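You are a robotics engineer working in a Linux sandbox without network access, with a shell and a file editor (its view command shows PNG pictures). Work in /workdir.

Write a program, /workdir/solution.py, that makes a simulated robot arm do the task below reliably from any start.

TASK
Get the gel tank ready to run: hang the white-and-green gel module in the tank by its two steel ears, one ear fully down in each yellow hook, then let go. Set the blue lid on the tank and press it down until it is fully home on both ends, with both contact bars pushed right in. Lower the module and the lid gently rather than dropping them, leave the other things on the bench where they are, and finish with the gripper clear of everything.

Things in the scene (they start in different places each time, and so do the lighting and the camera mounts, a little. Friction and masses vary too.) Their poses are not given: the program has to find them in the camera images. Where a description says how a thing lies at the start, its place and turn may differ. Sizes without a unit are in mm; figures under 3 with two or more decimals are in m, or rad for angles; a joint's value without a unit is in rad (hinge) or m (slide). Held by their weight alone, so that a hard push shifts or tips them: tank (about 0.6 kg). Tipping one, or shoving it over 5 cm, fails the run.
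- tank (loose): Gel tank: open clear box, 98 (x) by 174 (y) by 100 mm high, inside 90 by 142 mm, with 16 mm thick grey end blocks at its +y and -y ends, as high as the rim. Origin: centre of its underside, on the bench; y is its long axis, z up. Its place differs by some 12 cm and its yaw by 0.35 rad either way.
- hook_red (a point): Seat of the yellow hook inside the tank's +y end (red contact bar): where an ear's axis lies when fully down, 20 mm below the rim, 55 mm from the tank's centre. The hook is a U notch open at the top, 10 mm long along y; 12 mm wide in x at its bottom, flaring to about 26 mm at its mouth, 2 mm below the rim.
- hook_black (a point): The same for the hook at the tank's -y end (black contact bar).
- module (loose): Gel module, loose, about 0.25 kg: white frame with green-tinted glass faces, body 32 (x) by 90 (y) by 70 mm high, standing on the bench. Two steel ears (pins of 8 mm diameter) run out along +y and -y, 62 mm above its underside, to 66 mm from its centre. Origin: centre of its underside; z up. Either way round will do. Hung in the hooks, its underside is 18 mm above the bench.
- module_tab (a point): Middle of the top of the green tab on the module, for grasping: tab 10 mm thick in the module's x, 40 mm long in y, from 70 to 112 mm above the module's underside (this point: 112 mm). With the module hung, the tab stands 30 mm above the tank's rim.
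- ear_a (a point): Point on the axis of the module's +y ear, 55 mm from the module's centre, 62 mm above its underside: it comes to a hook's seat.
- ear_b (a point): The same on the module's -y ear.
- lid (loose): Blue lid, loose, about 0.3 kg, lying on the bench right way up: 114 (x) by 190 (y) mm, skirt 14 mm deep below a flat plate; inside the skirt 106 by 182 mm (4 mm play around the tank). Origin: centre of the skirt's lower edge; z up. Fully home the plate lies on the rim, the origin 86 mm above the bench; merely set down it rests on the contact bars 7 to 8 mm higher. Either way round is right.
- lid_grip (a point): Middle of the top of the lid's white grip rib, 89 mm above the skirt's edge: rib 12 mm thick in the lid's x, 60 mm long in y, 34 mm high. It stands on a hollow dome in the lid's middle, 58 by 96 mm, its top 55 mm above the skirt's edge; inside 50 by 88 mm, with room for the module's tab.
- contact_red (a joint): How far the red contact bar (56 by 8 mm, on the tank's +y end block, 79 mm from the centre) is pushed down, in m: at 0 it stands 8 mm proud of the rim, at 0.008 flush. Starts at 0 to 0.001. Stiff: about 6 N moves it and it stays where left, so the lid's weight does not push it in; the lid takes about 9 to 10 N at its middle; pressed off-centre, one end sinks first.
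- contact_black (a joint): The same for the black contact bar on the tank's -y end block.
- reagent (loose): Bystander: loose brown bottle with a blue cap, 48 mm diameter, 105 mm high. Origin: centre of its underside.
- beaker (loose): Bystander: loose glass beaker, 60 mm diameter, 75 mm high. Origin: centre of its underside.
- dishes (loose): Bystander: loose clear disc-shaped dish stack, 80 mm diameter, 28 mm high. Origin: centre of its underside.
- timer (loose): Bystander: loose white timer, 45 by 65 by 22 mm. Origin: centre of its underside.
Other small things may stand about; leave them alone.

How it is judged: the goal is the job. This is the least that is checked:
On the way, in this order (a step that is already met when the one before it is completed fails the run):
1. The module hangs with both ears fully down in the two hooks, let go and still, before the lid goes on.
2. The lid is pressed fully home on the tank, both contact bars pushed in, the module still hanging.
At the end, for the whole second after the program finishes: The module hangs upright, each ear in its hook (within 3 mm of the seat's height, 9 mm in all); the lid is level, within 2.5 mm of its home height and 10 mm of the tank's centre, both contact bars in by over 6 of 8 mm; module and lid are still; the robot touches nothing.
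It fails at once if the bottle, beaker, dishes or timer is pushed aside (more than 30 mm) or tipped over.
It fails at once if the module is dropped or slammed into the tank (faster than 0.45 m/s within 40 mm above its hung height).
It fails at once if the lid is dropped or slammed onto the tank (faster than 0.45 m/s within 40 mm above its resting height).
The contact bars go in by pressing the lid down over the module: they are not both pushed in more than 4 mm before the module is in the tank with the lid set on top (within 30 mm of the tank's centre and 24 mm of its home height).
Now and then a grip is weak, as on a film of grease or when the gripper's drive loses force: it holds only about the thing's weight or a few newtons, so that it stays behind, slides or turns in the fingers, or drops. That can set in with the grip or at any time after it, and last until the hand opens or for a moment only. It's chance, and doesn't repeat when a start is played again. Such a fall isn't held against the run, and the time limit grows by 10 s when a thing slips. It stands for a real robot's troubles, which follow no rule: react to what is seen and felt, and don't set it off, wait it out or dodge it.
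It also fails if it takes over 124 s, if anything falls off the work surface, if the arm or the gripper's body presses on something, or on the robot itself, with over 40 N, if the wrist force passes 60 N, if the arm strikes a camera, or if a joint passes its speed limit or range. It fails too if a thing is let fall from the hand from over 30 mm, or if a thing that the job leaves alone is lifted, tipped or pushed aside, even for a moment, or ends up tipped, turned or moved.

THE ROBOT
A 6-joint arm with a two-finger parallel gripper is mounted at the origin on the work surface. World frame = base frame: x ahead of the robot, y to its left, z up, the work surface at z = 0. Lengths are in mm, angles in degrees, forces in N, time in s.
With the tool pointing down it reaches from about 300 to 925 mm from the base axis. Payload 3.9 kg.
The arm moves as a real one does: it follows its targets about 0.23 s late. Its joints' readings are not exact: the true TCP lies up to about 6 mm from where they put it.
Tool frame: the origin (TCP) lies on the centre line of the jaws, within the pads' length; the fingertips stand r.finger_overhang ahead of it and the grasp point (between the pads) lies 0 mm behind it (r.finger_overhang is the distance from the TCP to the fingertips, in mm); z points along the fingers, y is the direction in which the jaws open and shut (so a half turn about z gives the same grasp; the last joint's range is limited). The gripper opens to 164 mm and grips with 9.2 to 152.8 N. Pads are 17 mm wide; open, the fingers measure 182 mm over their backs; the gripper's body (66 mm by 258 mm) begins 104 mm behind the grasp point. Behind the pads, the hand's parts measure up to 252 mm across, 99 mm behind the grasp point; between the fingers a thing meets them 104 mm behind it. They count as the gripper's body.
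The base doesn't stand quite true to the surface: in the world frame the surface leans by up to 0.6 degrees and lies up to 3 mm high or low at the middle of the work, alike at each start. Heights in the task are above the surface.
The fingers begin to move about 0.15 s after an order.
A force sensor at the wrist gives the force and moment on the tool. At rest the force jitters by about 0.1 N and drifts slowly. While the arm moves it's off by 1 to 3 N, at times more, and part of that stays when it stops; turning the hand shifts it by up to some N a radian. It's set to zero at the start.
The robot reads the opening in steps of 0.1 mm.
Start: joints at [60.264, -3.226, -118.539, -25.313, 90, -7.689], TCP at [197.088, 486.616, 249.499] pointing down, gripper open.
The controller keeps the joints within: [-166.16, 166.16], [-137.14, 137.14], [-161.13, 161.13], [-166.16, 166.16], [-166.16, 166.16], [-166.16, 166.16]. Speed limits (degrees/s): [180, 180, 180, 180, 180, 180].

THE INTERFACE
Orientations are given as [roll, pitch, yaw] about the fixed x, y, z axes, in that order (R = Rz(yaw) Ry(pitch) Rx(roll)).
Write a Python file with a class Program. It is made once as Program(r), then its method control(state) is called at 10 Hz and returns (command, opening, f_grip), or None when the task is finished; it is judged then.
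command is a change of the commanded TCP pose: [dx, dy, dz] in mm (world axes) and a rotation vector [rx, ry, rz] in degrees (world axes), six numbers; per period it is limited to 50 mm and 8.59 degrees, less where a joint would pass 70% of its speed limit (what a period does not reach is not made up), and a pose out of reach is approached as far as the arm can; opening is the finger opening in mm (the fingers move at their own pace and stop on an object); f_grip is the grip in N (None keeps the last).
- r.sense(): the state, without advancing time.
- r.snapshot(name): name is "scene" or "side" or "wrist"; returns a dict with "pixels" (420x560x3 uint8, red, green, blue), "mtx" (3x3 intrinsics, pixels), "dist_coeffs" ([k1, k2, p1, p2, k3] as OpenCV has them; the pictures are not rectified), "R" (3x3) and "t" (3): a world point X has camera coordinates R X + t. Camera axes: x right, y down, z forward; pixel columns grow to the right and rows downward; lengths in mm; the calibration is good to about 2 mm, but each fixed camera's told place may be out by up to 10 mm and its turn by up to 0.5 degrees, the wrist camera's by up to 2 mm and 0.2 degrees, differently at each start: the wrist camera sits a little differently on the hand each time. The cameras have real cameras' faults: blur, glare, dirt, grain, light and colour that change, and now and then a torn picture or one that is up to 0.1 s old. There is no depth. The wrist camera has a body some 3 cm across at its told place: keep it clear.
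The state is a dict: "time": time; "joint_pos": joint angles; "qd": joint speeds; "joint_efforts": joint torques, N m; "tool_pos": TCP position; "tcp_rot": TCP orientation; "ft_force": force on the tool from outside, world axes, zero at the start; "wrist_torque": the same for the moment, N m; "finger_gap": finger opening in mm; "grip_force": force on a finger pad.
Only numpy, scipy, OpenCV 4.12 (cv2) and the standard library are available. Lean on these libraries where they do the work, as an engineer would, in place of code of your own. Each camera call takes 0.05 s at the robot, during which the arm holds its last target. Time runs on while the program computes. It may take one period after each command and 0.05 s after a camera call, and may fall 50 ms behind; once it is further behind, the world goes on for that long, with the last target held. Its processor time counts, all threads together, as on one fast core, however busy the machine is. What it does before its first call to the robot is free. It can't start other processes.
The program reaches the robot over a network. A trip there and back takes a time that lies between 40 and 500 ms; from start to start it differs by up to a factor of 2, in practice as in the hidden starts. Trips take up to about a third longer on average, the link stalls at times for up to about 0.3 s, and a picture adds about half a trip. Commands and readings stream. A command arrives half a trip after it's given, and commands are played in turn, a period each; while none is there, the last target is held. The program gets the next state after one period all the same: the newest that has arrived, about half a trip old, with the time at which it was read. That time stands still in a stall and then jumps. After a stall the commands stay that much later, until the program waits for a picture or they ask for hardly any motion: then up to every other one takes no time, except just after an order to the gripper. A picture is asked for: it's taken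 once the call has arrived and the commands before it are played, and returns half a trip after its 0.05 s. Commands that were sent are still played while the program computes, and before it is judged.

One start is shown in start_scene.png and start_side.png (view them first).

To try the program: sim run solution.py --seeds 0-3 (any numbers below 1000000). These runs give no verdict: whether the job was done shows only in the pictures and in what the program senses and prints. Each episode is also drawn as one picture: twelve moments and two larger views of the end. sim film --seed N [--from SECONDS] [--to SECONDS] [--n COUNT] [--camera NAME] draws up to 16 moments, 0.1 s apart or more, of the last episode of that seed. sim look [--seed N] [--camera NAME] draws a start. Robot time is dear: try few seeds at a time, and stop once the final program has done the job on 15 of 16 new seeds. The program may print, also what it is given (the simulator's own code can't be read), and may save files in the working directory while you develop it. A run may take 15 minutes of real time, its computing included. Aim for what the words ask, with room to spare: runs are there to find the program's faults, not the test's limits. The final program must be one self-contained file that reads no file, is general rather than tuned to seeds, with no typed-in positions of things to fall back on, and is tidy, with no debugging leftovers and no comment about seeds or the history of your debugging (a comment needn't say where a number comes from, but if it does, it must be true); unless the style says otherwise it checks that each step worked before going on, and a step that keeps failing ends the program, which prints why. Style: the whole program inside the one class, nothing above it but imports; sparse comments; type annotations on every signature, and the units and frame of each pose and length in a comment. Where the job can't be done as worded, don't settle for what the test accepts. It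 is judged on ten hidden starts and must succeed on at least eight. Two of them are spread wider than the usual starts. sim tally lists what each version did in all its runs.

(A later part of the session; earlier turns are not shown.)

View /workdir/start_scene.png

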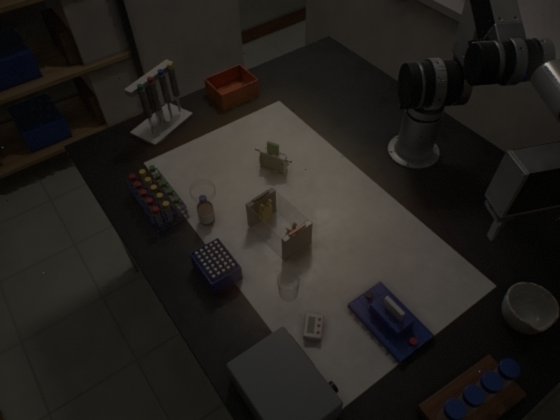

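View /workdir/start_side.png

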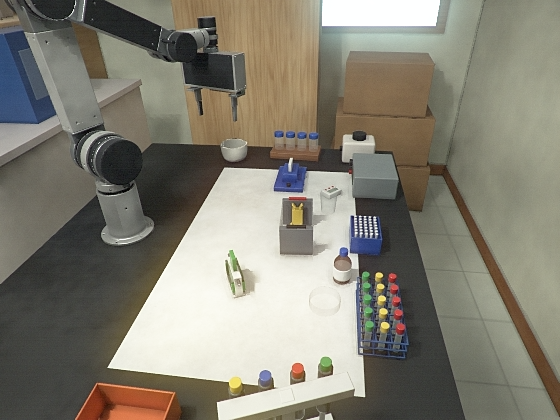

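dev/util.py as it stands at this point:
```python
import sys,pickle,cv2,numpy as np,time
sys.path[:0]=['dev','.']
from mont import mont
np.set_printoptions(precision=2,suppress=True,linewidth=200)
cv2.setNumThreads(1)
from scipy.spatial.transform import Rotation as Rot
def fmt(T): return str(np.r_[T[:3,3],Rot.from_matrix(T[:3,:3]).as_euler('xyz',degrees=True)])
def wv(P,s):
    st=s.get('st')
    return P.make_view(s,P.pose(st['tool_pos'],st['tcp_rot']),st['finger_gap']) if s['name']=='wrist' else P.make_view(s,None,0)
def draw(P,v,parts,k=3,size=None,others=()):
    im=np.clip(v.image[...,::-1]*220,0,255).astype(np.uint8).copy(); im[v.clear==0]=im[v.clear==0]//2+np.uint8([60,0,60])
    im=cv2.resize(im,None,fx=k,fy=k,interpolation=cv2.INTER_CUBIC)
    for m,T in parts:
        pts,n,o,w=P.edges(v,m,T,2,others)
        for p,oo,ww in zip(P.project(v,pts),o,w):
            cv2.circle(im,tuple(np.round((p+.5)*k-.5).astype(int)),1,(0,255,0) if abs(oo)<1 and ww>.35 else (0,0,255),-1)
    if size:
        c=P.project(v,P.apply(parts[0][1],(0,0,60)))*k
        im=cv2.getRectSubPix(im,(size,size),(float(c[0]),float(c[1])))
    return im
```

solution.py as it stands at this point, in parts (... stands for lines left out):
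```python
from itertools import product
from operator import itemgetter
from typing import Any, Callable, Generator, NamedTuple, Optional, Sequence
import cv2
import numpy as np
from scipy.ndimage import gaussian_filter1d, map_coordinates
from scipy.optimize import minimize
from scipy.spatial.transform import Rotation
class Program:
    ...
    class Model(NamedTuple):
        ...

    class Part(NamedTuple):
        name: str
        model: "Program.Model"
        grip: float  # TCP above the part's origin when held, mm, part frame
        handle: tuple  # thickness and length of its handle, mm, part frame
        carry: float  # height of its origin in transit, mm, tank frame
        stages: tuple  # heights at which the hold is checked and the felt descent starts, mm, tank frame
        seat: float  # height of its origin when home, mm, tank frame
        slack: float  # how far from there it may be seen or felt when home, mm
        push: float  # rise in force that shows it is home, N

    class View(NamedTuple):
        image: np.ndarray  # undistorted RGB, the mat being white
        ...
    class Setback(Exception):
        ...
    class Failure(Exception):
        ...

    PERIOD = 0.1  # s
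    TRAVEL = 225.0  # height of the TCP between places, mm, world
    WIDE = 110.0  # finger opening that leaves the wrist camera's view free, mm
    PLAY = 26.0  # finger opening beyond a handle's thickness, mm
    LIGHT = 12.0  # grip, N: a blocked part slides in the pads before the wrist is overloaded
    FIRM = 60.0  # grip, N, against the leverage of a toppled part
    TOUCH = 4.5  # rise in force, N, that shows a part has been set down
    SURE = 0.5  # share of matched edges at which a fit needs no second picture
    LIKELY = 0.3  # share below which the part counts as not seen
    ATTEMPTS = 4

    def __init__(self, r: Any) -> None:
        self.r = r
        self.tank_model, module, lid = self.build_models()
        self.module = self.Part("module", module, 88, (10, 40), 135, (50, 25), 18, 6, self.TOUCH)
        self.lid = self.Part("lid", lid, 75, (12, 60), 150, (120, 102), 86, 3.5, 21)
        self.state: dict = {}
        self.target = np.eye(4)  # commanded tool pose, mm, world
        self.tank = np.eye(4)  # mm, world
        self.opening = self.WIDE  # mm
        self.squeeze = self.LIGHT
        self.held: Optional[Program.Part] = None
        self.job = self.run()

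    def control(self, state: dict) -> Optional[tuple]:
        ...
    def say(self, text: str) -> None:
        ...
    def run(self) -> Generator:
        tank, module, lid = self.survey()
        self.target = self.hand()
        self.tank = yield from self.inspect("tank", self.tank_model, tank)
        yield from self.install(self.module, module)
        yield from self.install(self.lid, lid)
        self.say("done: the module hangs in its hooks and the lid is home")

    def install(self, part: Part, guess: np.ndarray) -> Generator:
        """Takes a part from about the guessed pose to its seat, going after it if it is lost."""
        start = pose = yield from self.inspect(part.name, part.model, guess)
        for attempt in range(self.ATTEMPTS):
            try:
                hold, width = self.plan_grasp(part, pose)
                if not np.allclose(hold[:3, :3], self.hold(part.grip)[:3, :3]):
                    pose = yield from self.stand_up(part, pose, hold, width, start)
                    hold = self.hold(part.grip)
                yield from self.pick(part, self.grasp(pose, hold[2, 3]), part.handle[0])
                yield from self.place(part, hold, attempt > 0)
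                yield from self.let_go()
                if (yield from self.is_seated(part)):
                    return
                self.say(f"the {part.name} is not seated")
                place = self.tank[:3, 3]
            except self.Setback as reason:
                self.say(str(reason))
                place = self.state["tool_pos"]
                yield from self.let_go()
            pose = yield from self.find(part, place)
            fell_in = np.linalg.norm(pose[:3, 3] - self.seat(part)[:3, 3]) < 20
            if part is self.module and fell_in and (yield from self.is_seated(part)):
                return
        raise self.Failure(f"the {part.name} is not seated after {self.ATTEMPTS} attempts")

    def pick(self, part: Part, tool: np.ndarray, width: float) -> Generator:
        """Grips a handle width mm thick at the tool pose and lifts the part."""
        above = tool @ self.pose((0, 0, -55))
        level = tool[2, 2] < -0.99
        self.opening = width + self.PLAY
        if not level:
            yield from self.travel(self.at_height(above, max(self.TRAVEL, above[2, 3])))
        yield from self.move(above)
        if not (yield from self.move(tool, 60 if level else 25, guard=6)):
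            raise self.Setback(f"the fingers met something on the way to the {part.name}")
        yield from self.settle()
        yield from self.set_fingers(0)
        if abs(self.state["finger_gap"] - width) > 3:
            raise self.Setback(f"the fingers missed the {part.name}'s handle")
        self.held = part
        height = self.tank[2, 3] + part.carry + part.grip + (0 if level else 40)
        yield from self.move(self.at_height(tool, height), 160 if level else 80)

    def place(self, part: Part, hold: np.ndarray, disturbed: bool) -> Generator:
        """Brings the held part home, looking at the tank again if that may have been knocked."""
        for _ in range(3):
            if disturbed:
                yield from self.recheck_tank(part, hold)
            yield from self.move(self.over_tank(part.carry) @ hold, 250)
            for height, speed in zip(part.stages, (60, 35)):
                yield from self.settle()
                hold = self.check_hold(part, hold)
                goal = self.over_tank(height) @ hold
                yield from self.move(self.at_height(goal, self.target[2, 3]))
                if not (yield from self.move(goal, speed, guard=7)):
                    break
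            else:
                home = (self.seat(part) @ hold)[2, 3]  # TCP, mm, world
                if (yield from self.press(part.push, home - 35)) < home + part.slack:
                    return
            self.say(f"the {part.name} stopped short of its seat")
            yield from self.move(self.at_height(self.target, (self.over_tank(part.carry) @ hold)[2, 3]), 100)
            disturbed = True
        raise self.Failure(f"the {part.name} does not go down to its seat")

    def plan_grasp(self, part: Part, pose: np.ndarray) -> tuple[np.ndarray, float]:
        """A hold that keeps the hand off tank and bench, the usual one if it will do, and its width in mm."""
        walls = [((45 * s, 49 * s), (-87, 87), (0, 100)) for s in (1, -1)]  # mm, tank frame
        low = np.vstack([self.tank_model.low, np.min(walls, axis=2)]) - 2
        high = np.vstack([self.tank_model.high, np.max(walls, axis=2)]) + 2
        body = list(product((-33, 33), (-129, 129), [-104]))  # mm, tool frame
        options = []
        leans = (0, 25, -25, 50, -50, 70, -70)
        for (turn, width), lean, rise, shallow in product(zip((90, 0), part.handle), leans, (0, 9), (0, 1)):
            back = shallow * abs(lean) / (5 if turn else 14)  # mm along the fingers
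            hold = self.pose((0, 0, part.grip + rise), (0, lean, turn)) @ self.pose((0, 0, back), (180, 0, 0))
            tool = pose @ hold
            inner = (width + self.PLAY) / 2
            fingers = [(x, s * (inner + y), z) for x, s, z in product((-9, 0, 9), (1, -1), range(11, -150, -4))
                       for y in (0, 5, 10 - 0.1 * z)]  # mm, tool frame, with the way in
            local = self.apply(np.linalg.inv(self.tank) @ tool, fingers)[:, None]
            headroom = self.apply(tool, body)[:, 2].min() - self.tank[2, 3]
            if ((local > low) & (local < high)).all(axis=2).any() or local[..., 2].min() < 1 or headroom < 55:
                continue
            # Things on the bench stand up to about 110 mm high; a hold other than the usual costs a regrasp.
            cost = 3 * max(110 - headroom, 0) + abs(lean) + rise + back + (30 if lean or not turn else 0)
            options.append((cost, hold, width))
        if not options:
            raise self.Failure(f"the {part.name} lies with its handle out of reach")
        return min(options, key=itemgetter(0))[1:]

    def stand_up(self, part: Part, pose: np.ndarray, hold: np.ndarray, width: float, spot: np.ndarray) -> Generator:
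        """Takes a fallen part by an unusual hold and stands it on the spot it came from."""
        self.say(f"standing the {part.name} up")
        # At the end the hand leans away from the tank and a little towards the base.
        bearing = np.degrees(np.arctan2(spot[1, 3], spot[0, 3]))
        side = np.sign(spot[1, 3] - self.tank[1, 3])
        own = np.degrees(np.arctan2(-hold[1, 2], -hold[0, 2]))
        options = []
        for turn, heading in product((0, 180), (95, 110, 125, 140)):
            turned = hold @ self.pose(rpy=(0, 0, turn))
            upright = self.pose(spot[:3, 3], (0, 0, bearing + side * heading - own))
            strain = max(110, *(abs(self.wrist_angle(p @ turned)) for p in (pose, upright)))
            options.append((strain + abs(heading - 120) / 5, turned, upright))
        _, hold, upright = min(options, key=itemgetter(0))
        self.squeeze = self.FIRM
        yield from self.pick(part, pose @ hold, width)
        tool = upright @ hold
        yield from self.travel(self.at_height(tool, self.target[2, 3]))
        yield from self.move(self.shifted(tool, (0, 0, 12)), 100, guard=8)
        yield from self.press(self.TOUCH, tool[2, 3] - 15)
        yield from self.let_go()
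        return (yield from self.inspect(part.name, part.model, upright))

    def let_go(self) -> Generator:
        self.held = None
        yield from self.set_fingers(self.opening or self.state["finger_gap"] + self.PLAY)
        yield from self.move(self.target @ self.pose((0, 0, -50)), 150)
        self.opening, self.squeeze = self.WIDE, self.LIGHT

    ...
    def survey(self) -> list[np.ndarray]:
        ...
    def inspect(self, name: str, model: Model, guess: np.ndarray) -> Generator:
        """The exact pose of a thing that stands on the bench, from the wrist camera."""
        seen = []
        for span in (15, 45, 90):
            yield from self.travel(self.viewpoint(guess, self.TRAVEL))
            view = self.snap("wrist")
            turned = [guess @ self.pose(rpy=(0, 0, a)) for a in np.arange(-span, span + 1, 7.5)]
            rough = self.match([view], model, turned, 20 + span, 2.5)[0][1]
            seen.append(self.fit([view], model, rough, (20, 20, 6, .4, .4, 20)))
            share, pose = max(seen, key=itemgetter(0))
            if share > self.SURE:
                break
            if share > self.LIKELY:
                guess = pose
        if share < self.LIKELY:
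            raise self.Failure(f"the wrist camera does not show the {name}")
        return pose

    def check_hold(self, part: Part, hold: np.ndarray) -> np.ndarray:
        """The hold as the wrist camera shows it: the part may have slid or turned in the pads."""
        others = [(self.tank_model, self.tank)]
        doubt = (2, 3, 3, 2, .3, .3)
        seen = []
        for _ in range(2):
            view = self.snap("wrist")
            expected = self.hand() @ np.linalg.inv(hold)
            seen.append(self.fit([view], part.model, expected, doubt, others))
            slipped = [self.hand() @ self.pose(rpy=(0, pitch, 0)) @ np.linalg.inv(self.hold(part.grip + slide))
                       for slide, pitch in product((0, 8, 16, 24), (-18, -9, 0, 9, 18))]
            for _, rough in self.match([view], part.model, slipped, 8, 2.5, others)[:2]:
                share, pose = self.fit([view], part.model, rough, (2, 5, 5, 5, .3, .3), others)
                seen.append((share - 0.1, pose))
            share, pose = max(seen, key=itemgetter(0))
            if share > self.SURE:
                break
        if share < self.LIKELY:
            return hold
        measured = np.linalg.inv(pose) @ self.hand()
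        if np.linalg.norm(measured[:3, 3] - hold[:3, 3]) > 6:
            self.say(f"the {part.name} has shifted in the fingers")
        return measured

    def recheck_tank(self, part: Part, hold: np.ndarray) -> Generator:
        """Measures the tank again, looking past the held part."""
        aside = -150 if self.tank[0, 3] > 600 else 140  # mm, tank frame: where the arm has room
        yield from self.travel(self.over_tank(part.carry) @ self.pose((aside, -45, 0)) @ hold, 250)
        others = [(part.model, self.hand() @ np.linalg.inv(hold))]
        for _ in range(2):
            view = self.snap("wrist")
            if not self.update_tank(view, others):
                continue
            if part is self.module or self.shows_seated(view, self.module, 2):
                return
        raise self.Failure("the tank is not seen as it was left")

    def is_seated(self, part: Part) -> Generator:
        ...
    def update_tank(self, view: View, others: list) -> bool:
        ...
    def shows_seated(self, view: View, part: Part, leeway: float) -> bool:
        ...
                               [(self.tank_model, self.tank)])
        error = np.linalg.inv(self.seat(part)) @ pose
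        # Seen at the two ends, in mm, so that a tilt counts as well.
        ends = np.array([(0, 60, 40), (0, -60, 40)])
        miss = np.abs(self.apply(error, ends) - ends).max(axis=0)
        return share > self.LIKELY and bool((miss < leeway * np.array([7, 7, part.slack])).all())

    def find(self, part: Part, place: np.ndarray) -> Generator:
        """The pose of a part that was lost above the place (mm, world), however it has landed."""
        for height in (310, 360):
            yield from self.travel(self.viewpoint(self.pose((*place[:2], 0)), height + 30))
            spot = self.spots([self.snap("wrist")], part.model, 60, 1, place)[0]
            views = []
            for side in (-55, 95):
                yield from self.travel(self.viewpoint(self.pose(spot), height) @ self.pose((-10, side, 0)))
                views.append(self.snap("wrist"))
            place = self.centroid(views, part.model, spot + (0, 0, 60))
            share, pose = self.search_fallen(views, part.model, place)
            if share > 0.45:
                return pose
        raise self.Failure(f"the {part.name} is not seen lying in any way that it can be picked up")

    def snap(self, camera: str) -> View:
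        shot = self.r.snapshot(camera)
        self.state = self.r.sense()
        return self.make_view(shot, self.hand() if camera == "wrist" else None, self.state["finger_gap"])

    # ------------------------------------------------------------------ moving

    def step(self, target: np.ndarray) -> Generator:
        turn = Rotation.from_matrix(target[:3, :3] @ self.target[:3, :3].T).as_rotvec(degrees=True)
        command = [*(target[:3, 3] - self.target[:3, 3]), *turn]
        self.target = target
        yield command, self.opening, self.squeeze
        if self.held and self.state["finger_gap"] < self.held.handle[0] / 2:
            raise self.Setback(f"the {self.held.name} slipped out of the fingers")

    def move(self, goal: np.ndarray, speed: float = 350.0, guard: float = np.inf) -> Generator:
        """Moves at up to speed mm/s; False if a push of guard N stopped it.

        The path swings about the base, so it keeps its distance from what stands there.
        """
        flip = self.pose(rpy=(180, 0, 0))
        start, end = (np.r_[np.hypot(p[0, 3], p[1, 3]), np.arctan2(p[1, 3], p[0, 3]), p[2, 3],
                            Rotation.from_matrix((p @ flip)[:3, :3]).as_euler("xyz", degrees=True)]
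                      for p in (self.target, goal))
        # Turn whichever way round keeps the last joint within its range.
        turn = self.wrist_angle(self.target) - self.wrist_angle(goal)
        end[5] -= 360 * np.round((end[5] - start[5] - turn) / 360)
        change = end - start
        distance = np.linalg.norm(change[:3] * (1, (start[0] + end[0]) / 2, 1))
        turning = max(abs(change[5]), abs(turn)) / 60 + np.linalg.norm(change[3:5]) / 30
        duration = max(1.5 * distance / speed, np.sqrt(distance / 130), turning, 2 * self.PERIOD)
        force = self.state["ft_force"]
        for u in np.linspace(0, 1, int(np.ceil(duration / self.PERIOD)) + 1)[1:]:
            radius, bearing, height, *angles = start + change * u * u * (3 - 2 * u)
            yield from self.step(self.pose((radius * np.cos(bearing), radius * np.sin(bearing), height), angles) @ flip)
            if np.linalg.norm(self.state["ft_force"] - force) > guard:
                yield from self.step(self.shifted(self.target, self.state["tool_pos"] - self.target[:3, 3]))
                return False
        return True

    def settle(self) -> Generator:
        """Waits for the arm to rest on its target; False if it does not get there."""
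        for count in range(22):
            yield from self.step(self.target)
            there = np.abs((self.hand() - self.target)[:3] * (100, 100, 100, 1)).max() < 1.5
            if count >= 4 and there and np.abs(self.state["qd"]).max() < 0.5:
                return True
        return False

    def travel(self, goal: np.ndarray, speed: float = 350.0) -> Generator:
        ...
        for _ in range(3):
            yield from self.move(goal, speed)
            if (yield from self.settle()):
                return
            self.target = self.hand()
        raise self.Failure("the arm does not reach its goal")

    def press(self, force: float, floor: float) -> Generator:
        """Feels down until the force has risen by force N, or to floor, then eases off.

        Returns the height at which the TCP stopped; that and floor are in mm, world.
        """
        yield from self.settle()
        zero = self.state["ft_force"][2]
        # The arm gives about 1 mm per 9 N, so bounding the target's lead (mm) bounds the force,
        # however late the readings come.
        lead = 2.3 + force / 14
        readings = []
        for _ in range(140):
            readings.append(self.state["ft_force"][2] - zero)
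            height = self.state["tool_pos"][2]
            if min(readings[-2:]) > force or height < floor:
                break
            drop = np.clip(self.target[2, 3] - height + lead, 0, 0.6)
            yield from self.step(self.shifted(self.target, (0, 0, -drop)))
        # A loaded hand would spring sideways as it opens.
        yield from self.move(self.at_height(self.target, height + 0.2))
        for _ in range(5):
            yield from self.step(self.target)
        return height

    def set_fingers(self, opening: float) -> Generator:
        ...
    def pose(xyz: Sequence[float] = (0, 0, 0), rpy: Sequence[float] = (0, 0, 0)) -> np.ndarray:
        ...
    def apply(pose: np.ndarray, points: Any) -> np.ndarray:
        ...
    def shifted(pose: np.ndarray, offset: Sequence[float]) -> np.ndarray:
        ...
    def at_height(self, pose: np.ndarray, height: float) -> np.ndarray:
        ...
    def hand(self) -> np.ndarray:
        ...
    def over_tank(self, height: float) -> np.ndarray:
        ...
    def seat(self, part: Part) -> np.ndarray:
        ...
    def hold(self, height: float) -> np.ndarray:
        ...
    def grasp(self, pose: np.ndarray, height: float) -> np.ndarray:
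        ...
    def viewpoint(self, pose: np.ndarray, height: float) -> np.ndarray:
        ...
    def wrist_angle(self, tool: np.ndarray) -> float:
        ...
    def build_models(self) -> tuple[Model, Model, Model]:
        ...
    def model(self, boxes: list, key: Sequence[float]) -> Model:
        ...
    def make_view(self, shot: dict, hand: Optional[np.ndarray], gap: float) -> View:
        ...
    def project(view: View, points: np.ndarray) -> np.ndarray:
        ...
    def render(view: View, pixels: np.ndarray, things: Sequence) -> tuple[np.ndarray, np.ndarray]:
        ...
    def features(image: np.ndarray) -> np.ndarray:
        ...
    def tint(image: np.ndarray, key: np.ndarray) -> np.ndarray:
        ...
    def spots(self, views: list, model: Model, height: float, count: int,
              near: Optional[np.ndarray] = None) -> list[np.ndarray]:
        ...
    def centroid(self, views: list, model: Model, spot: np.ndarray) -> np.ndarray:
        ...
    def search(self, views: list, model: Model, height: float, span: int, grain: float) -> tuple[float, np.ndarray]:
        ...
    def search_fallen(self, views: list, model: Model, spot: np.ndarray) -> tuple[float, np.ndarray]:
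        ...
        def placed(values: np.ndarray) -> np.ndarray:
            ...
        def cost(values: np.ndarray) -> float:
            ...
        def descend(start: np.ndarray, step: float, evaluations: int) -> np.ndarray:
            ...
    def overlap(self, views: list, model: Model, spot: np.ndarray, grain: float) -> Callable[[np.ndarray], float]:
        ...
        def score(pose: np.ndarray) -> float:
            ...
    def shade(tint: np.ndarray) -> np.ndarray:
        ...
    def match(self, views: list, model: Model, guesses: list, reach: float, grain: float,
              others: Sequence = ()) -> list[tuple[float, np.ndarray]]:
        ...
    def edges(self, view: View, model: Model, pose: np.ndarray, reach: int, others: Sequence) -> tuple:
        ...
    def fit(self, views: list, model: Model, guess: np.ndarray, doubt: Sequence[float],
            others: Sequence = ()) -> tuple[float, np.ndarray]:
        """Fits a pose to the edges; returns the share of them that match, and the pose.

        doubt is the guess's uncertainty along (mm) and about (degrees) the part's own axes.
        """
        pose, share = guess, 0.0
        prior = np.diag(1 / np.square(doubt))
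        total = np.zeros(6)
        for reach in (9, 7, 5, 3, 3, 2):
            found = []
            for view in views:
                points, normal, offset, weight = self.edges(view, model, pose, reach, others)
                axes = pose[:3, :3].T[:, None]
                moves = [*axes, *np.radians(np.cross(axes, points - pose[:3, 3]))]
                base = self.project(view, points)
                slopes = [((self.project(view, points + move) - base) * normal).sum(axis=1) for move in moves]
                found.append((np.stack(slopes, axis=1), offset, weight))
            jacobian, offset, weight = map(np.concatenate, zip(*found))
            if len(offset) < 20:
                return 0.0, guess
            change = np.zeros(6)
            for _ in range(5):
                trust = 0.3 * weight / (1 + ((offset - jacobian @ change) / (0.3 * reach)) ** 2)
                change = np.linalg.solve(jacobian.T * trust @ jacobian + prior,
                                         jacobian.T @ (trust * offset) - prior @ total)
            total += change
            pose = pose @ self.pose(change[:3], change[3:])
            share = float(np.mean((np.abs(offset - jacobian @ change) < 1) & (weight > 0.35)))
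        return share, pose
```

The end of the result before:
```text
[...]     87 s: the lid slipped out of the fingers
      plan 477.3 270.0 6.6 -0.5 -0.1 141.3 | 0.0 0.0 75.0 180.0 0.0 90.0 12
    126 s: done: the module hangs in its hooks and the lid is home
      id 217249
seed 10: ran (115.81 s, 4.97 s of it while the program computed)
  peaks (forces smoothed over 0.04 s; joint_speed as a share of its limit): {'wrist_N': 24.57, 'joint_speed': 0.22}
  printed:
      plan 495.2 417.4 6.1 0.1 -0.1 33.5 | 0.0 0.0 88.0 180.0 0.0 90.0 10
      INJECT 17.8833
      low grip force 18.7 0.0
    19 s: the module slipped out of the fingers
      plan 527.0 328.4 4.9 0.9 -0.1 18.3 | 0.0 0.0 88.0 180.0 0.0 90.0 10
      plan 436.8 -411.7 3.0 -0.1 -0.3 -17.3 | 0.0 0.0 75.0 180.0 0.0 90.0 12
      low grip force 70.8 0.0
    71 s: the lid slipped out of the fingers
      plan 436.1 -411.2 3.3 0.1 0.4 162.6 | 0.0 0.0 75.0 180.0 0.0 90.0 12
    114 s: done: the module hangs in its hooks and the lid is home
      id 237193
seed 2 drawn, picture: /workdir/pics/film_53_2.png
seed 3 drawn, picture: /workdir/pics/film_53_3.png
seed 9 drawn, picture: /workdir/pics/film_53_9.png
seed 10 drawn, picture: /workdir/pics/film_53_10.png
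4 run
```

```bash
cd /workdir; python3 - <<'E'
import sys; sys.path.insert(0,'dev')
from util import *
for k,W in [(217249,[(67.5,70.3),(84.5,87.3)]),(237193,[(68.6,71.3)])]:
  log,sh,fits=pickle.load(open(f'data/r_{k}.pkl','rb'))
  for a,b in W:
    print(k)
    for s,T,o,h in log:
        if a<s['time']<b: print(f"{s['time']:.2f} {T[2,3]:.1f}",s['tool_pos'],s['ft_force'],round(s['finger_gap'],1),round(s['grip_force'],1),h)
log,sh,fits=pickle.load(open(f'data/r_237193.pkl','rb'))
last=None
for i,(s,T,o,h) in enumerate(log[:-1]):
    mv=np.abs(log[i+1][1]-T).max()>1e-6
    if mv!=last: print(f"{s['time']:.1f}",'move' if mv else 'wait',T[:3,3].round(),o,h)
    last=mv
E
```

View /workdir/pics/film_53_2.png

```text
217249
67.59 81.9 [478.11 268.97  88.46] [-0.15 -0.2  -0.26] 38.0 0.0 None
67.69 81.9 [478.08 268.93  85.34] [-0.36  0.12 -0.46] 38.0 0.0 None
67.77 81.9 [478.11 268.93  83.87] [-0.49  0.19 -0.62] 38.0 0.0 None
67.83 81.9 [478.15 268.93  83.05] [-0.24  0.23 -0.45] 38.0 0.0 None
67.90 81.9 [478.13 268.95  82.58] [-0.39 -0.03 -0.58] 38.0 0.0 None
68.06 81.9 [478.18 268.98  82.12] [-0.31 -0.16 -0.55] 38.0 0.0 None
68.19 81.9 [478.16 268.97  82.  ] [-0.19 -0.16 -0.57] 38.0 0.0 None
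68.28 81.9 [478.17 268.94  81.96] [-0.22 -0.16 -0.46] 38.0 0.0 None
68.38 81.9 [478.15 268.96  81.93] [-0.18 -0.12 -0.57] 38.0 0.0 None
68.41 81.9 [478.16 268.96  81.95] [-0.11 -0.18 -0.48] 38.0 0.0 None
68.51 81.9 [478.17 268.97  81.93] [-0.2  -0.27 -0.4 ] 38.0 0.0 None
68.68 81.9 [478.17 268.95  81.92] [-0.18 -0.22 -0.51] 35.5 0.0 None
68.78 81.9 [478.12 268.95  81.87] [-0.18 -0.32 -0.53] 23.0 0.0 None
68.91 81.9 [478.13 268.97  81.91] [-0.19 -0.62  0.1 ] 12.0 12.0 None
69.01 84.1 [478.13 268.99  81.92] [-0.21 -0.66 -0.05] 12.0 12.0 lid
69.10 90.1 [478.16 269.    81.96] [ 0.15 -0.71 -0.78] 12.0 7.4 lid
69.20 99.4 [478.13 268.96  81.89] [ 0.18 -0.55 -0.91] 12.1 6.7 lid
69.30 111.2 [478.14 268.96  81.9 ] [ 0.17 -0.65 -0.94] 12.1 6.7 lid
69.38 125.0 [478.16 268.95  81.93] [ 0.2  -0.63 -0.92] 12.1 6.7 lid
69.47 140.0 [478.13 268.94  81.9 ] [ 0.22 -0.55 -0.93] 12.1 6.7 lid
69.55 155.7 [478.11 268.95  81.9 ] [ 0.21 -0.55 -0.91] 12.1 6.7 lid
69.63 171.4 [477.77 268.85  82.04] [ 0.81 -0.05 -1.68] 12.0 6.7 lid
69.70 186.5 [477.07 268.54  83.04] [-0.45 -0.35 -2.14] 12.0 6.7 lid
69.86 200.3 [477.5  268.67  92.34] [-1.66  0.56 -1.5 ] 12.0 6.7 lid
69.99 212.1 [477.88 268.77 105.41] [-1.05 -0.55 -0.9 ] 8.2 0.0 lid
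70.04 212.1 [478.1  268.88 111.42] [-0.   -0.82 -0.96] 2.9 0.0 None
70.17 212.1 [478.35 268.98 129.24] [-0.07 -0.2   0.33] 0.5 0.0 None
217249
84.55 81.7 [477.92 269.52  81.98] [-0.75 -0.07 -0.43] 38.0 0.0 None
84.66 81.7 [477.89 269.52  81.83] [-0.62 -0.28 -0.3 ] 38.0 0.0 None
84.75 81.7 [477.89 269.52  81.77] [-0.72 -0.29 -0.29] 38.0 0.0 None
84.85 81.7 [477.89 269.49  81.74] [-0.76 -0.4  -0.28] 38.0 0.0 None
84.93 81.7 [477.86 269.5   81.69] [-0.74 -0.35 -0.28] 38.0 0.0 None
85.03 81.7 [477.85 269.5   81.7 ] [-0.68 -0.29 -0.3 ] 38.0 0.0 None
85.12 81.7 [477.88 269.45  81.7 ] [-0.77 -0.33 -0.21] 38.0 0.0 None
85.24 81.7 [477.83 269.49  81.66] [-0.71 -0.44 -0.26] 27.7 0.0 None
85.28 81.7 [477.87 269.5   81.67] [-0.76 -0.27 -0.28] 23.0 0.0 None
85.38 81.7 [477.88 269.49  81.7 ] [-0.58  0.44 -1.17] 12.0 12.0 None
85.55 83.9 [477.87 269.49  81.69] [-0.05 -0.22 -0.68] 12.0 12.0 lid
85.59 89.9 [477.88 269.46  81.68] [-0.4  -0.63 -0.43] 12.0 11.5 lid
85.76 99.2 [477.85 269.5   81.68] [-0.33 -0.63 -0.44] 12.0 11.4 lid
85.83 111.0 [477.85 269.5   81.68] [-0.35 -0.62 -0.47] 12.0 11.4 lid
85.93 124.8 [477.84 269.47  81.64] [-0.46 -0.58 -0.51] 12.0 11.4 lid
86.04 139.9 [477.83 269.46  81.63] [-0.39 -0.64 -0.43] 12.0 11.4 lid
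86.15 155.6 [477.74 269.45  81.67] [ 0.14 -0.53 -0.74] 12.0 11.4 lid
86.24 171.4 [476.75 269.02  82.54] [-0.57 -0.64 -2.12] 11.9 11.4 lid
86.34 186.4 [476.79 269.04  87.1 ] [-0.8  -0.91 -1.49] 11.9 11.4 lid
86.40 200.2 [477.1  269.23  91.11] [-0.84 -0.08 -1.41] 11.9 11.4 lid
86.50 212.1 [477.44 269.33  99.54] [-1.11 -0.9  -2.01] 11.8 11.4 lid
86.58 212.1 [477.8  269.47 108.58] [-0.29 -0.17 -0.13] 4.3 0.0 None
86.70 212.1 [478.08 269.57 123.47] [-0.8  -0.59 -0.13] 0.5 0.0 None
86.84 212.1 [478.27 269.67 144.02] [-0.01  0.44 -1.2 ] 0.5 0.0 None
86.93 212.1 [478.33 269.68 157.97] [-0.97 -0.03  0.04] 0.5 0.0 None
86.96 212.1 [478.34 269.71 161.76] [-0.57  0.81  0.07] 0.5 0.0 None
87.13 212.1 [478.36 269.7  187.52] [-0.5   0.36  0.15] 0.5 0.0 None
87.21 212.1 [478.42 269.7  197.3 ] [-0.55  0.21  1.9 ] 0.5 0.0 None
237193
68.68 78.0 [ 436.72 -411.06   78.64] [-0.19 -0.32  0.39] 38.0 0.0 None
68.73 78.0 [ 436.71 -411.06   78.61] [-0.29 -0.32  0.35] 38.0 0.0 None
68.83 78.0 [ 436.73 -411.06   78.6 ] [-0.21 -0.32  0.51] 38.0 0.0 None
68.98 78.0 [ 436.73 -411.04   78.58] [-0.09 -0.28  0.4 ] 38.0 0.0 None
69.08 78.0 [ 436.72 -411.04   78.6 ] [-0.25 -0.23  0.38] 38.0 0.0 None
69.18 78.0 [ 436.71 -411.03   78.55] [-0.12 -0.35  0.42] 38.0 0.0 None
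69.27 78.0 [ 436.72 -411.04   78.57] [-0.11 -0.32  0.41] 38.0 0.0 None
69.37 78.0 [ 436.74 -411.06   78.6 ] [-0.21 -0.25  0.43] 28.8 0.0 None
69.42 78.0 [ 436.73 -411.06   78.59] [-0.16 -0.22  0.39] 20.6 0.0 None
69.50 78.0 [ 436.83 -411.03   78.64] [-2.43  0.78  4.16] 11.9 12.0 None
69.60 79.9 [ 436.83 -411.04   78.63] [-0.8  -0.49  2.68] 11.9 12.0 lid
69.78 85.3 [ 436.87 -411.04   78.66] [ 0.2  -0.69  0.79] 11.9 11.8 lid
69.84 93.6 [ 436.85 -411.04   78.66] [ 0.04 -0.67  0.73] 11.9 11.8 lid
69.94 104.4 [ 436.83 -411.02   78.61] [ 0.05 -0.59  0.83] 11.9 11.8 lid
70.08 117.1 [ 436.82 -411.01   78.61] [ 0.09 -0.63  0.87] 11.9 11.8 lid
70.14 131.1 [ 436.82 -411.03   78.61] [ 0.05 -0.67  0.86] 11.9 11.8 lid
70.22 145.8 [ 436.83 -411.05   78.65] [ 0.16 -0.64  0.88] 11.9 11.8 lid
70.33 160.9 [ 436.85 -411.06   78.63] [ 0.06 -0.72  0.92] 11.9 11.8 lid
70.47 175.7 [ 436.25 -410.29   78.72] [ 0.36 -1.1  -1.12] 11.9 11.8 lid
70.58 189.7 [ 435.85 -409.89   82.09] [-1.35 -0.03 -1.87] 11.9 11.8 lid
70.67 202.3 [ 436.16 -410.22   88.8 ] [-1.07 -0.74 -1.78] 11.9 11.8 lid
70.80 213.1 [ 436.59 -410.74  100.72] [-1.81 -0.23 -1.28] 11.3 11.6 lid
70.83 221.5 [ 436.7  -410.88  104.46] [-1.23 -0.92 -0.02] 6.0 0.0 lid
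70.98 221.5 [ 437.01 -411.2   123.23] [ 0.7  -0.72 -0.4 ] 0.5 0.0 None
71.09 221.5 [ 437.04 -411.3   138.24] [ 0.7  -0.86  0.35] 0.5 0.0 None
71.19 221.5 [ 437.11 -411.38  152.8 ] [0.97 0.33 0.14] 0.5 0.0 None
71.22 221.5 [ 437.11 -411.36  157.66] [ 0.31  0.1  -0.15] 0.5 0.0 None
0.0 move [199. 486. 249.] 110.0 None
5.5 wait [556. -35. 225.] 110.0 None
6.7 move [556. -35. 225.] 110.0 None
9.4 wait [525. 383. 225.] 110.0 None
10.4 move [525. 383. 225.] 110.0 None
13.6 wait [495. 417.  94.] 36.0 None
15.6 move [495. 417.  94.] 0 None
19.0 wait [579.  57. 227.] 0 module
20.0 move [579.  57. 227.] 27.08 None
21.8 wait [567. 191. 340.] 110.0 None
22.8 move [567. 191. 340.] 110.0 None
24.7 wait [473. 278. 310.] 110.0 None
25.8 move [473. 278. 310.] 110.0 None
27.9 wait [623. 278. 310.] 110.0 None
28.9 move [623. 278. 310.] 110.0 None
34.1 wait [527. 327.  93.] 36.0 None
36.1 move [527. 327.  93.] 0 None
40.2 wait [697. -74. 226.] 0 module
41.1 move [697. -74. 226.] 0 module
43.2 wait [572.   2. 227.] 0 module
44.2 move [572.   2. 227.] 0 module
47.4 wait [574.   4. 145.] 0 module
48.3 move [574.   4. 145.] 0 module
50.7 wait [574.   4. 121.] 0 module
51.6 move [574.   4. 121.] 0 module
52.3 wait [574.   4. 119.] 0 module
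52.4 move [574.   4. 119.] 0 module
53.4 wait [574.   4. 117.] 0 module
53.4 move [574.   4. 117.] 0 module
55.9 wait [574.   4. 115.] 0 module
57.3 move [574.   4. 115.] 35.96 None
59.4 wait [560. -45. 248.] 110.0 None
60.5 move [560. -45. 248.] 110.0 None
63.2 wait [ 418. -448.  225.] 110.0 None
64.3 move [ 418. -448.  225.] 110.0 None
67.4 wait [ 437. -411.   78.] 38.0 None
69.5 move [ 437. -411.   78.] 0 None
70.8 wait [ 437. -411.  221.] 0 lid
71.9 move [ 437. -411.  221.] 26.48 None
73.5 wait [ 437. -459.  340.] 110.0 None
74.5 move [ 437. -459.  340.] 110.0 None
76.3 wait [ 377. -474.  310.] 110.0 None
77.3 move [ 377. -474.  310.] 110.0 None
79.2 wait [ 527. -474.  310.] 110.0 None
80.4 move [ 527. -474.  310.] 110.0 None
85.4 wait [ 436. -411.   78.] 38.0 None
87.5 move [ 436. -411.   78.] 0 None
91.6 wait [697. -74. 228.] 0 lid
92.6 move [697. -74. 228.] 0 lid
94.7 wait [571.   2. 229.] 0 lid
95.7 move [571.   2. 229.] 0 lid
97.5 wait [573.   3. 201.] 0 lid
98.6 move [573.   3. 201.] 0 lid
100.5 wait [573.   4. 183.] 0 lid
101.4 move [573.   4. 183.] 0 lid
108.6 wait [573.   4. 162.] 0 lid
108.7 move [573.   4. 162.] 0 lid
109.1 wait [573.   4. 166.] 0 lid
110.7 move [573.   4. 166.] 38.0 None
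112.2 wait [560. -45. 248.] 110.0 None
```

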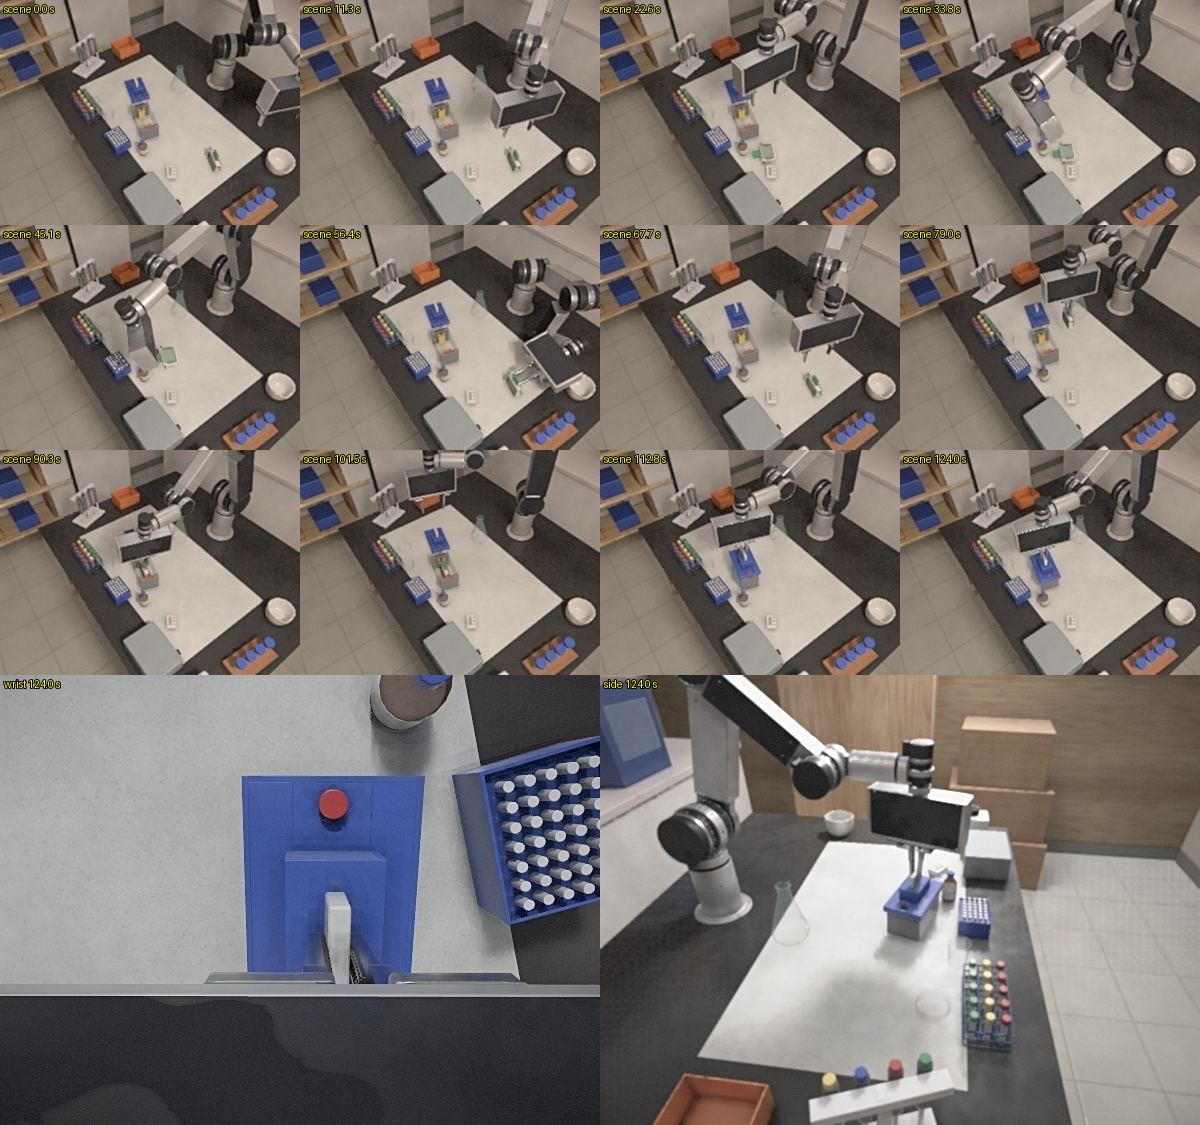

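```bash
cd /workdir; python3 - <<'E'
s=open('/workdir/solution.py').read()
def rep(a,b):
    global s
    assert a in s,a; s=s.replace(a,b)
def cut(a,b,new):
    global s
    i=s.index(a); j=s.index(b,i); s=s[:i]+new+s[j:]
rep("stages: tuple  # heights at which the hold is checked and the felt descent starts, mm, tank frame","entry: float  # height of its origin where it starts to feel its way down, mm, tank frame")
rep("135, (50, 25), 18","130, 24, 18"); rep("150, (120, 102), 86","148, 97, 86")
cut("    def install(","    def plan_grasp(",'''    def install(self, part: Part, guess: np.ndarray) -> Generator:
        """Takes a part from about the guessed pose to its seat, going after it if it is lost."""
        start = pose = yield from self.inspect(part.name, part.model, guess)
        knocked = False
        for _ in range(self.ATTEMPTS):
            try:
                hold, width = self.plan_grasp(part, pose)
                if not np.allclose(hold[:3, :3], self.hold(part.grip)[:3, :3]):
                    pose = yield from self.stand_up(part, pose, hold, width, start)
                    hold = self.hold(part.grip)
                yield from self.pick(part, self.grasp(pose, hold[2, 3]), part.handle[0])
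                yield from self.place(part, hold, knocked)
                yield from self.let_go()
                if (yield from self.is_seated(part)):
                    return
                self.say(f"the {part.name} is not seated")
                place = self.tank[:3, 3]
            except self.Setback as reason:
                self.say(str(reason))
                place = self.state["tool_pos"]
                yield from self.let_go()
            pose = yield from self.find(part, place)
            fell_in = np.linalg.norm(pose[:3, 3] - self.seat(part)[:3, 3]) < 15
            if part is self.module and fell_in and (yield from self.is_seated(part)):
                return
            moved = np.linalg.norm(pose[:3, 3] - start[:3, 3]) > 15
            knocked |= moved and min(np.linalg.norm((p - self.tank[:3, 3])[:2]) for p in (place, pose[:3, 3])) < 230
        raise self.Failure(f"the {part.name} is not seated after {self.ATTEMPTS} attempts")

    def pick(self, part: Part, tool: np.ndarray, width: float) -> Generator:
        """Grips a handle width mm thick at the tool pose and lifts the part."""
        above = tool @ self.pose((0, 0, -45))
        level = tool[2, 2] < -0.99
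        self.opening = width + self.PLAY
        if not level:
            yield from self.arrive(self.at_height(above, max(self.TRAVEL, above[2, 3])))
        yield from self.move(above, 300)
        if not (yield from self.move(tool, 70 if level else 35, self.BUMP)):
            raise self.Setback(f"the fingers met something on the way to the {part.name}")
        yield from self.pause(2)
        yield from self.set_fingers(0)
        if abs(self.state["finger_gap"] - width) > 3:
            raise self.Setback(f"the fingers missed the {part.name}'s handle")
        self.held = part
        height = self.tank[2, 3] + part.carry + part.grip + (0 if level else 35)  # TCP, mm, world
        yield from self.move(self.at_height(tool, height), 170)

    def place(self, part: Part, hold: np.ndarray, knocked: bool) -> Generator:
        """Brings the held part home, looking at the tank again if that may have been knocked."""
        for _ in range(3):
            if knocked:
                yield from self.recheck_tank(part, hold)
            yield from self.move(self.over_tank(part.carry) @ hold, 300)
            hold = yield from self.check_hold(part, hold)
            yield from self.move(self.over_tank(part.carry) @ hold, 100)
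            if (yield from self.move(self.over_tank(part.entry) @ hold, 60, self.BUMP)):
                home = (self.seat(part) @ hold)[2, 3]  # TCP, mm, world
                if (yield from self.press(part.push, home - 35)) < home + part.slack:
                    return
            self.say(f"the {part.name} stopped short of its seat")
            yield from self.move(self.at_height(self.target, (self.over_tank(part.carry) @ hold)[2, 3]), 120)
            knocked = True
        raise self.Failure(f"the {part.name} does not go down to its seat")

''')
rep("has been set down\n","has been set down\n    BUMP = 9.0  # change in force, N, that stops a guarded move\n")
rep("yield from self.travel(self.at_height(tool, self.target[2, 3]))\n        yield from self.move(self.shifted(tool, (0, 0, 12)), 100, guard=8)","yield from self.arrive(self.at_height(tool, self.target[2, 3]))\n        yield from self.move(self.shifted(tool, (0, 0, 9)), 130)")
rep("self.move(self.target @ self.pose((0, 0, -50)), 150)","self.move(self.target @ self.pose((0, 0, -50)), 200)")
rep('''            yield from self.travel(self.viewpoint(guess, self.TRAVEL))
            view = self.snap("wrist")
''','''            yield from self.travel(self.viewpoint(guess, self.TRAVEL))
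            view = yield from self.look()
''')
rep("def check_hold(self, part: Part, hold: np.ndarray) -> np.ndarray:","def check_hold(self, part: Part, hold: np.ndarray) -> Generator:")
s=s.replace('''            view = self.snap("wrist")
''','''            view = yield from self.look()
''')
rep("@ hold, 250)\n        others = [(part.model, self.hand() @ np.linalg.inv(hold))]","@ hold, 300)\n        others = [(part.model, self.target @ np.linalg.inv(hold))]")
cut("    def find(","    def snap(",'''    def find(self, part: Part, place: np.ndarray) -> Generator:
        """The pose of a part that was lost above the place (mm, world), however it has landed."""
        for height in (300, 360):
            yield from self.travel(self.viewpoint(self.pose((*place[:2], 0)), height))
            view = yield from self.look()
            spot = self.spots([view], part.model, 60, 1, place)[0]
            turned = [self.pose(spot + (0, 0, self.tank[2, 3]), (0, 0, a)) for a in range(0, 180, 10)]
            rough = self.match([view], part.model, turned, 45, 3)[0][1]
            share, pose = self.fit([view], part.model, rough, (10, 10, 2, .4, .4, 10))
            upright = pose[2, 2] > np.cos(np.radians(2.5)) and abs(pose[2, 3] - self.tank[2, 3]) < 7
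            if upright and share > 0.62:
                return pose
            views = []
            for side in (-55, 95):
                yield from self.travel(self.viewpoint(self.pose(spot), height + 10) @ self.pose((-10, side, 0)))
                views.append((yield from self.look()))
            place = self.centroid(views, part.model, spot + (0, 0, 60))
            share, pose = self.search_fallen(views, part.model, place)
            if share > 0.45:
                return pose
        raise self.Failure(f"the {part.name} is not seen lying in any way that it can be picked up")

    def look(self) -> Generator:
        """A wrist picture, taken with the arm at rest."""
        for periods in (5, 2, 2):
            yield from self.pause(periods)
            view = self.snap("wrist")
            if self.at_rest():
                break
        if not self.on_target():
            self.target = self.hand()
        return view

''')
rep("speed: float = 350.0, guard","speed: float = 500.0, guard")
rep('''        turning = max(abs(change[5]), abs(turn)) / 60 + np.linalg.norm(change[3:5]) / 30
        duration = max(1.5 * distance / speed, np.sqrt(distance / 130), turning, 2 * self.PERIOD)
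''','''        turning = np.hypot(max(abs(change[5]), abs(turn)), 1.6 * np.linalg.norm(change[3:5])) / 55
        acceleration = 800 if self.held else 1500  # mm/s^2
        duration = max(1.5 * distance / speed, np.sqrt(6 * distance / acceleration), turning, self.PERIOD)
''')
cut("    def settle(","    def press(",'''    def pause(self, periods: int) -> Generator:
        for _ in range(periods):
            yield from self.step(self.target)

    def at_rest(self) -> bool:
        return bool(np.abs(self.state["qd"]).max() < 0.8)

    def on_target(self) -> bool:
        miss = np.abs(self.hand() - self.target)
        return bool(miss[:3, 3].max() < 1.5 and miss[:3, :3].max() < np.radians(0.3))

    def travel(self, goal: np.ndarray, speed: float = 500.0) -> Generator:
        """Rises clear of the things on the bench, then moves to the goal."""
        if self.target[2, 3] < self.TRAVEL - 20:
            yield from self.move(self.at_height(self.target, self.TRAVEL - 15), speed)
        yield from self.move(goal, speed)

    def arrive(self, goal: np.ndarray) -> Generator:
        """Travels to a leaning pose and makes up for what the joints' speed limits cut short."""
        for _ in range(3):
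            yield from self.travel(goal, 350)
            for _ in range(20):
                yield from self.pause(1)
                if self.on_target():
                    return
            self.target = self.hand()
        raise self.Failure("the arm does not reach its goal")

''')
rep('''        yield from self.settle()
        zero = self.state["ft_force"][2]
''','''        yield from self.pause(4)
        zero = self.state["ft_force"][2]
''')
rep("lead = 2.3 + force / 14","lead = 2.8 + force / 18")
rep('''        for _ in range(5):
            yield from self.step(self.target)
        return height''','''        yield from self.pause(3)
        return height''')
open('/workdir/solution.py','w').write(s)
E
python3 dev/mk.py; sim run dev/run.py --seeds 11-14 | grep -v "fit"
cat > dev/an.py <<'E'
from util import *
import glob,os
for f in sorted(glob.glob('data/r_*.pkl'),key=os.path.getmtime)[-int(sys.argv[1]):]:
    log,sh,fits=pickle.load(open(f,'rb'))
    print(f,'qd',np.array([np.abs(s['st']['qd']).max() for s in sh[2:]]))
    seen=set()
    for i,n,g,d,o,q,T in fits:
        if (i,n) in seen: continue
        seen.add((i,n))
        if n=='tank': tank=T
        print(f"   {sh[i]['st']['time']:.0f} {n} {q:.2f}",fmt(np.linalg.inv(g)@T))
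E
python3 dev/an.py 4
```

```text
seed 11: ran (47.05 s, 1.75 s of it while the program computed)
  peaks (forces smoothed over 0.04 s; joint_speed as a share of its limit): {'wrist_N': 24.82, 'joint_speed': 0.28}
  printed:
    46 s: done: the module hangs in its hooks and the lid is home
      id 913053
seed 12: ran (49.56 s, 1.7 s of it while the program computed)
  peaks (forces smoothed over 0.04 s; joint_speed as a share of its limit): {'wrist_N': 26.0, 'joint_speed': 0.37}
  printed:
    48 s: done: the module hangs in its hooks and the lid is home
      id 304744
seed 13: ran (44.55 s, 1.72 s of it while the program computed)
  peaks (forces smoothed over 0.04 s; joint_speed as a share of its limit): {'wrist_N': 27.17, 'joint_speed': 0.4}
  printed:
    43 s: done: the module hangs in its hooks and the lid is home
      id 456306
seed 14: ran (59.55 s, 1.85 s of it while the program computed)
  peaks (forces smoothed over 0.04 s; joint_speed as a share of its limit): {'wrist_N': 23.5, 'joint_speed': 0.39}
  printed:
      low grip force 29.3 7.8
    30 s: the lid slipped out of the fingers
      low grip force 37.1 0.0
    37 s: the lid slipped out of the fingers
    58 s: done: the module hangs in its hooks and the lid is home
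      id 365121
seed 11 drawn, picture: /workdir/pics/film_57_11.png
seed 12 drawn, picture: /workdir/pics/film_57_12.png
seed 13 drawn, picture: /workdir/pics/film_57_13.png
seed 14 drawn, picture: /workdir/pics/film_57_14.png
4 run
data/r_456306.pkl qd [0.12 0.15 0.08 0.17 0.26 0.15 0.1 ]
   5 tank 0.76 [ 0.48  0.07  6.07  0.34  0.13 -1.23]
   7 mod 0.79 [-0.85  5.79  7.16  0.   -0.21  1.31]
   15 mod 0.93 [ 0.9  -0.39  1.14  0.63  0.09 -0.05]
   24 tank 0.77 [ 0.05  0.08  0.04  0.01  0.01 -0.01]
   24 mod 0.88 [ 1.06  0.75  0.02  0.04 -0.75  0.03]
   27 lid 0.98 [-0.65 -1.53  6.29 -0.01 -0.15 -3.13]
   33 lid 0.99 [ 1.54 -0.96 -3.    0.5  -0.16 -0.04]
   43 lid 1.00 [ 0.47  1.37 -0.59 -0.09 -0.42 -0.04]
data/r_913053.pkl qd [0.13 0.15 0.1  0.13 0.07 0.12 0.15]
   6 tank 0.69 [-2.42 -0.38  3.05  0.17  0.02 -2.53]
   8 mod 0.82 [-2.14  0.1   3.66 -0.05  0.05 -2.47]
   15 mod 0.86 [ 0.48 -0.25 -0.09  0.72 -0.02 -0.11]
   25 tank 0.69 [0.3  0.13 0.07 0.   0.   0.  ]
   25 mod 0.80 [ 0.91  0.86 -0.78 -0.06 -0.43 -0.04]
   28 lid 0.94 [-1.08 -1.65  5.6   0.39 -0.43 -1.45]
   34 lid 0.97 [ 0.6  -0.61 -2.71  0.59 -0.07 -0.04]
   46 lid 0.99 [ 1.23  1.12 -0.08  0.33 -0.75  0.06]
data/r_304744.pkl qd [0.05 0.09 0.11 0.04 0.11 0.12 0.09]
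   6 tank 0.57 [-0.2  -0.74  5.84  0.16  0.15  2.94]
   9 mod 0.70 [-0.94  1.71  7.62  0.07  0.18  0.52]
   16 mod 0.78 [-0.09 -0.   -0.18  0.52 -0.15 -0.07]
   27 tank 0.63 [ 0.1   0.14  0.04  0.    0.   -0.02]
   27 mod 0.70 [-0.25 -0.64  0.51 -0.52 -0.41  0.16]
   30 lid 0.98 [-0.71 -0.4   4.69  0.17 -0.31  1.33]
   37 lid 0.98 [ 0.47 -0.98 -1.35  0.4   0.02  0.05]
   48 lid 0.99 [-0.5   1.66 -0.49  0.41 -0.12 -0.09]
data/r_365121.pkl qd [0.15 0.17 0.05 0.21 0.17 0.13 0.12 0.12 0.17]
   6 tank 0.69 [ 0.18 -0.36  4.19  0.13 -0.02 -1.21]
   8 mod 0.67 [ 0.69 -0.73  2.59  0.03  0.01 -3.1 ]
   14 mod 0.72 [ 0.2  -0.24  0.87  0.37 -0.11 -0.01]
   24 tank 0.73 [-0.05  0.13  0.03  0.01 -0.   -0.01]
   24 mod 0.74 [ 0.84  0.92 -0.36  0.02 -0.4  -0.01]
   26 lid 0.98 [0.47 0.19 7.86 0.42 0.36 0.59]
   33 lid 0.98 [ 0.23 -0.25  3.55  0.28  0.31 -1.47]
   40 lid 0.96 [-0.33 -0.5   3.33  0.28  0.3  -1.55]
   48 lid 0.88 [ 0.66 -1.96 -1.53 -0.08 -0.06  0.  ]
   58 lid 0.97 [ 0.58  0.38  0.    0.17 -0.14  0.05]
```

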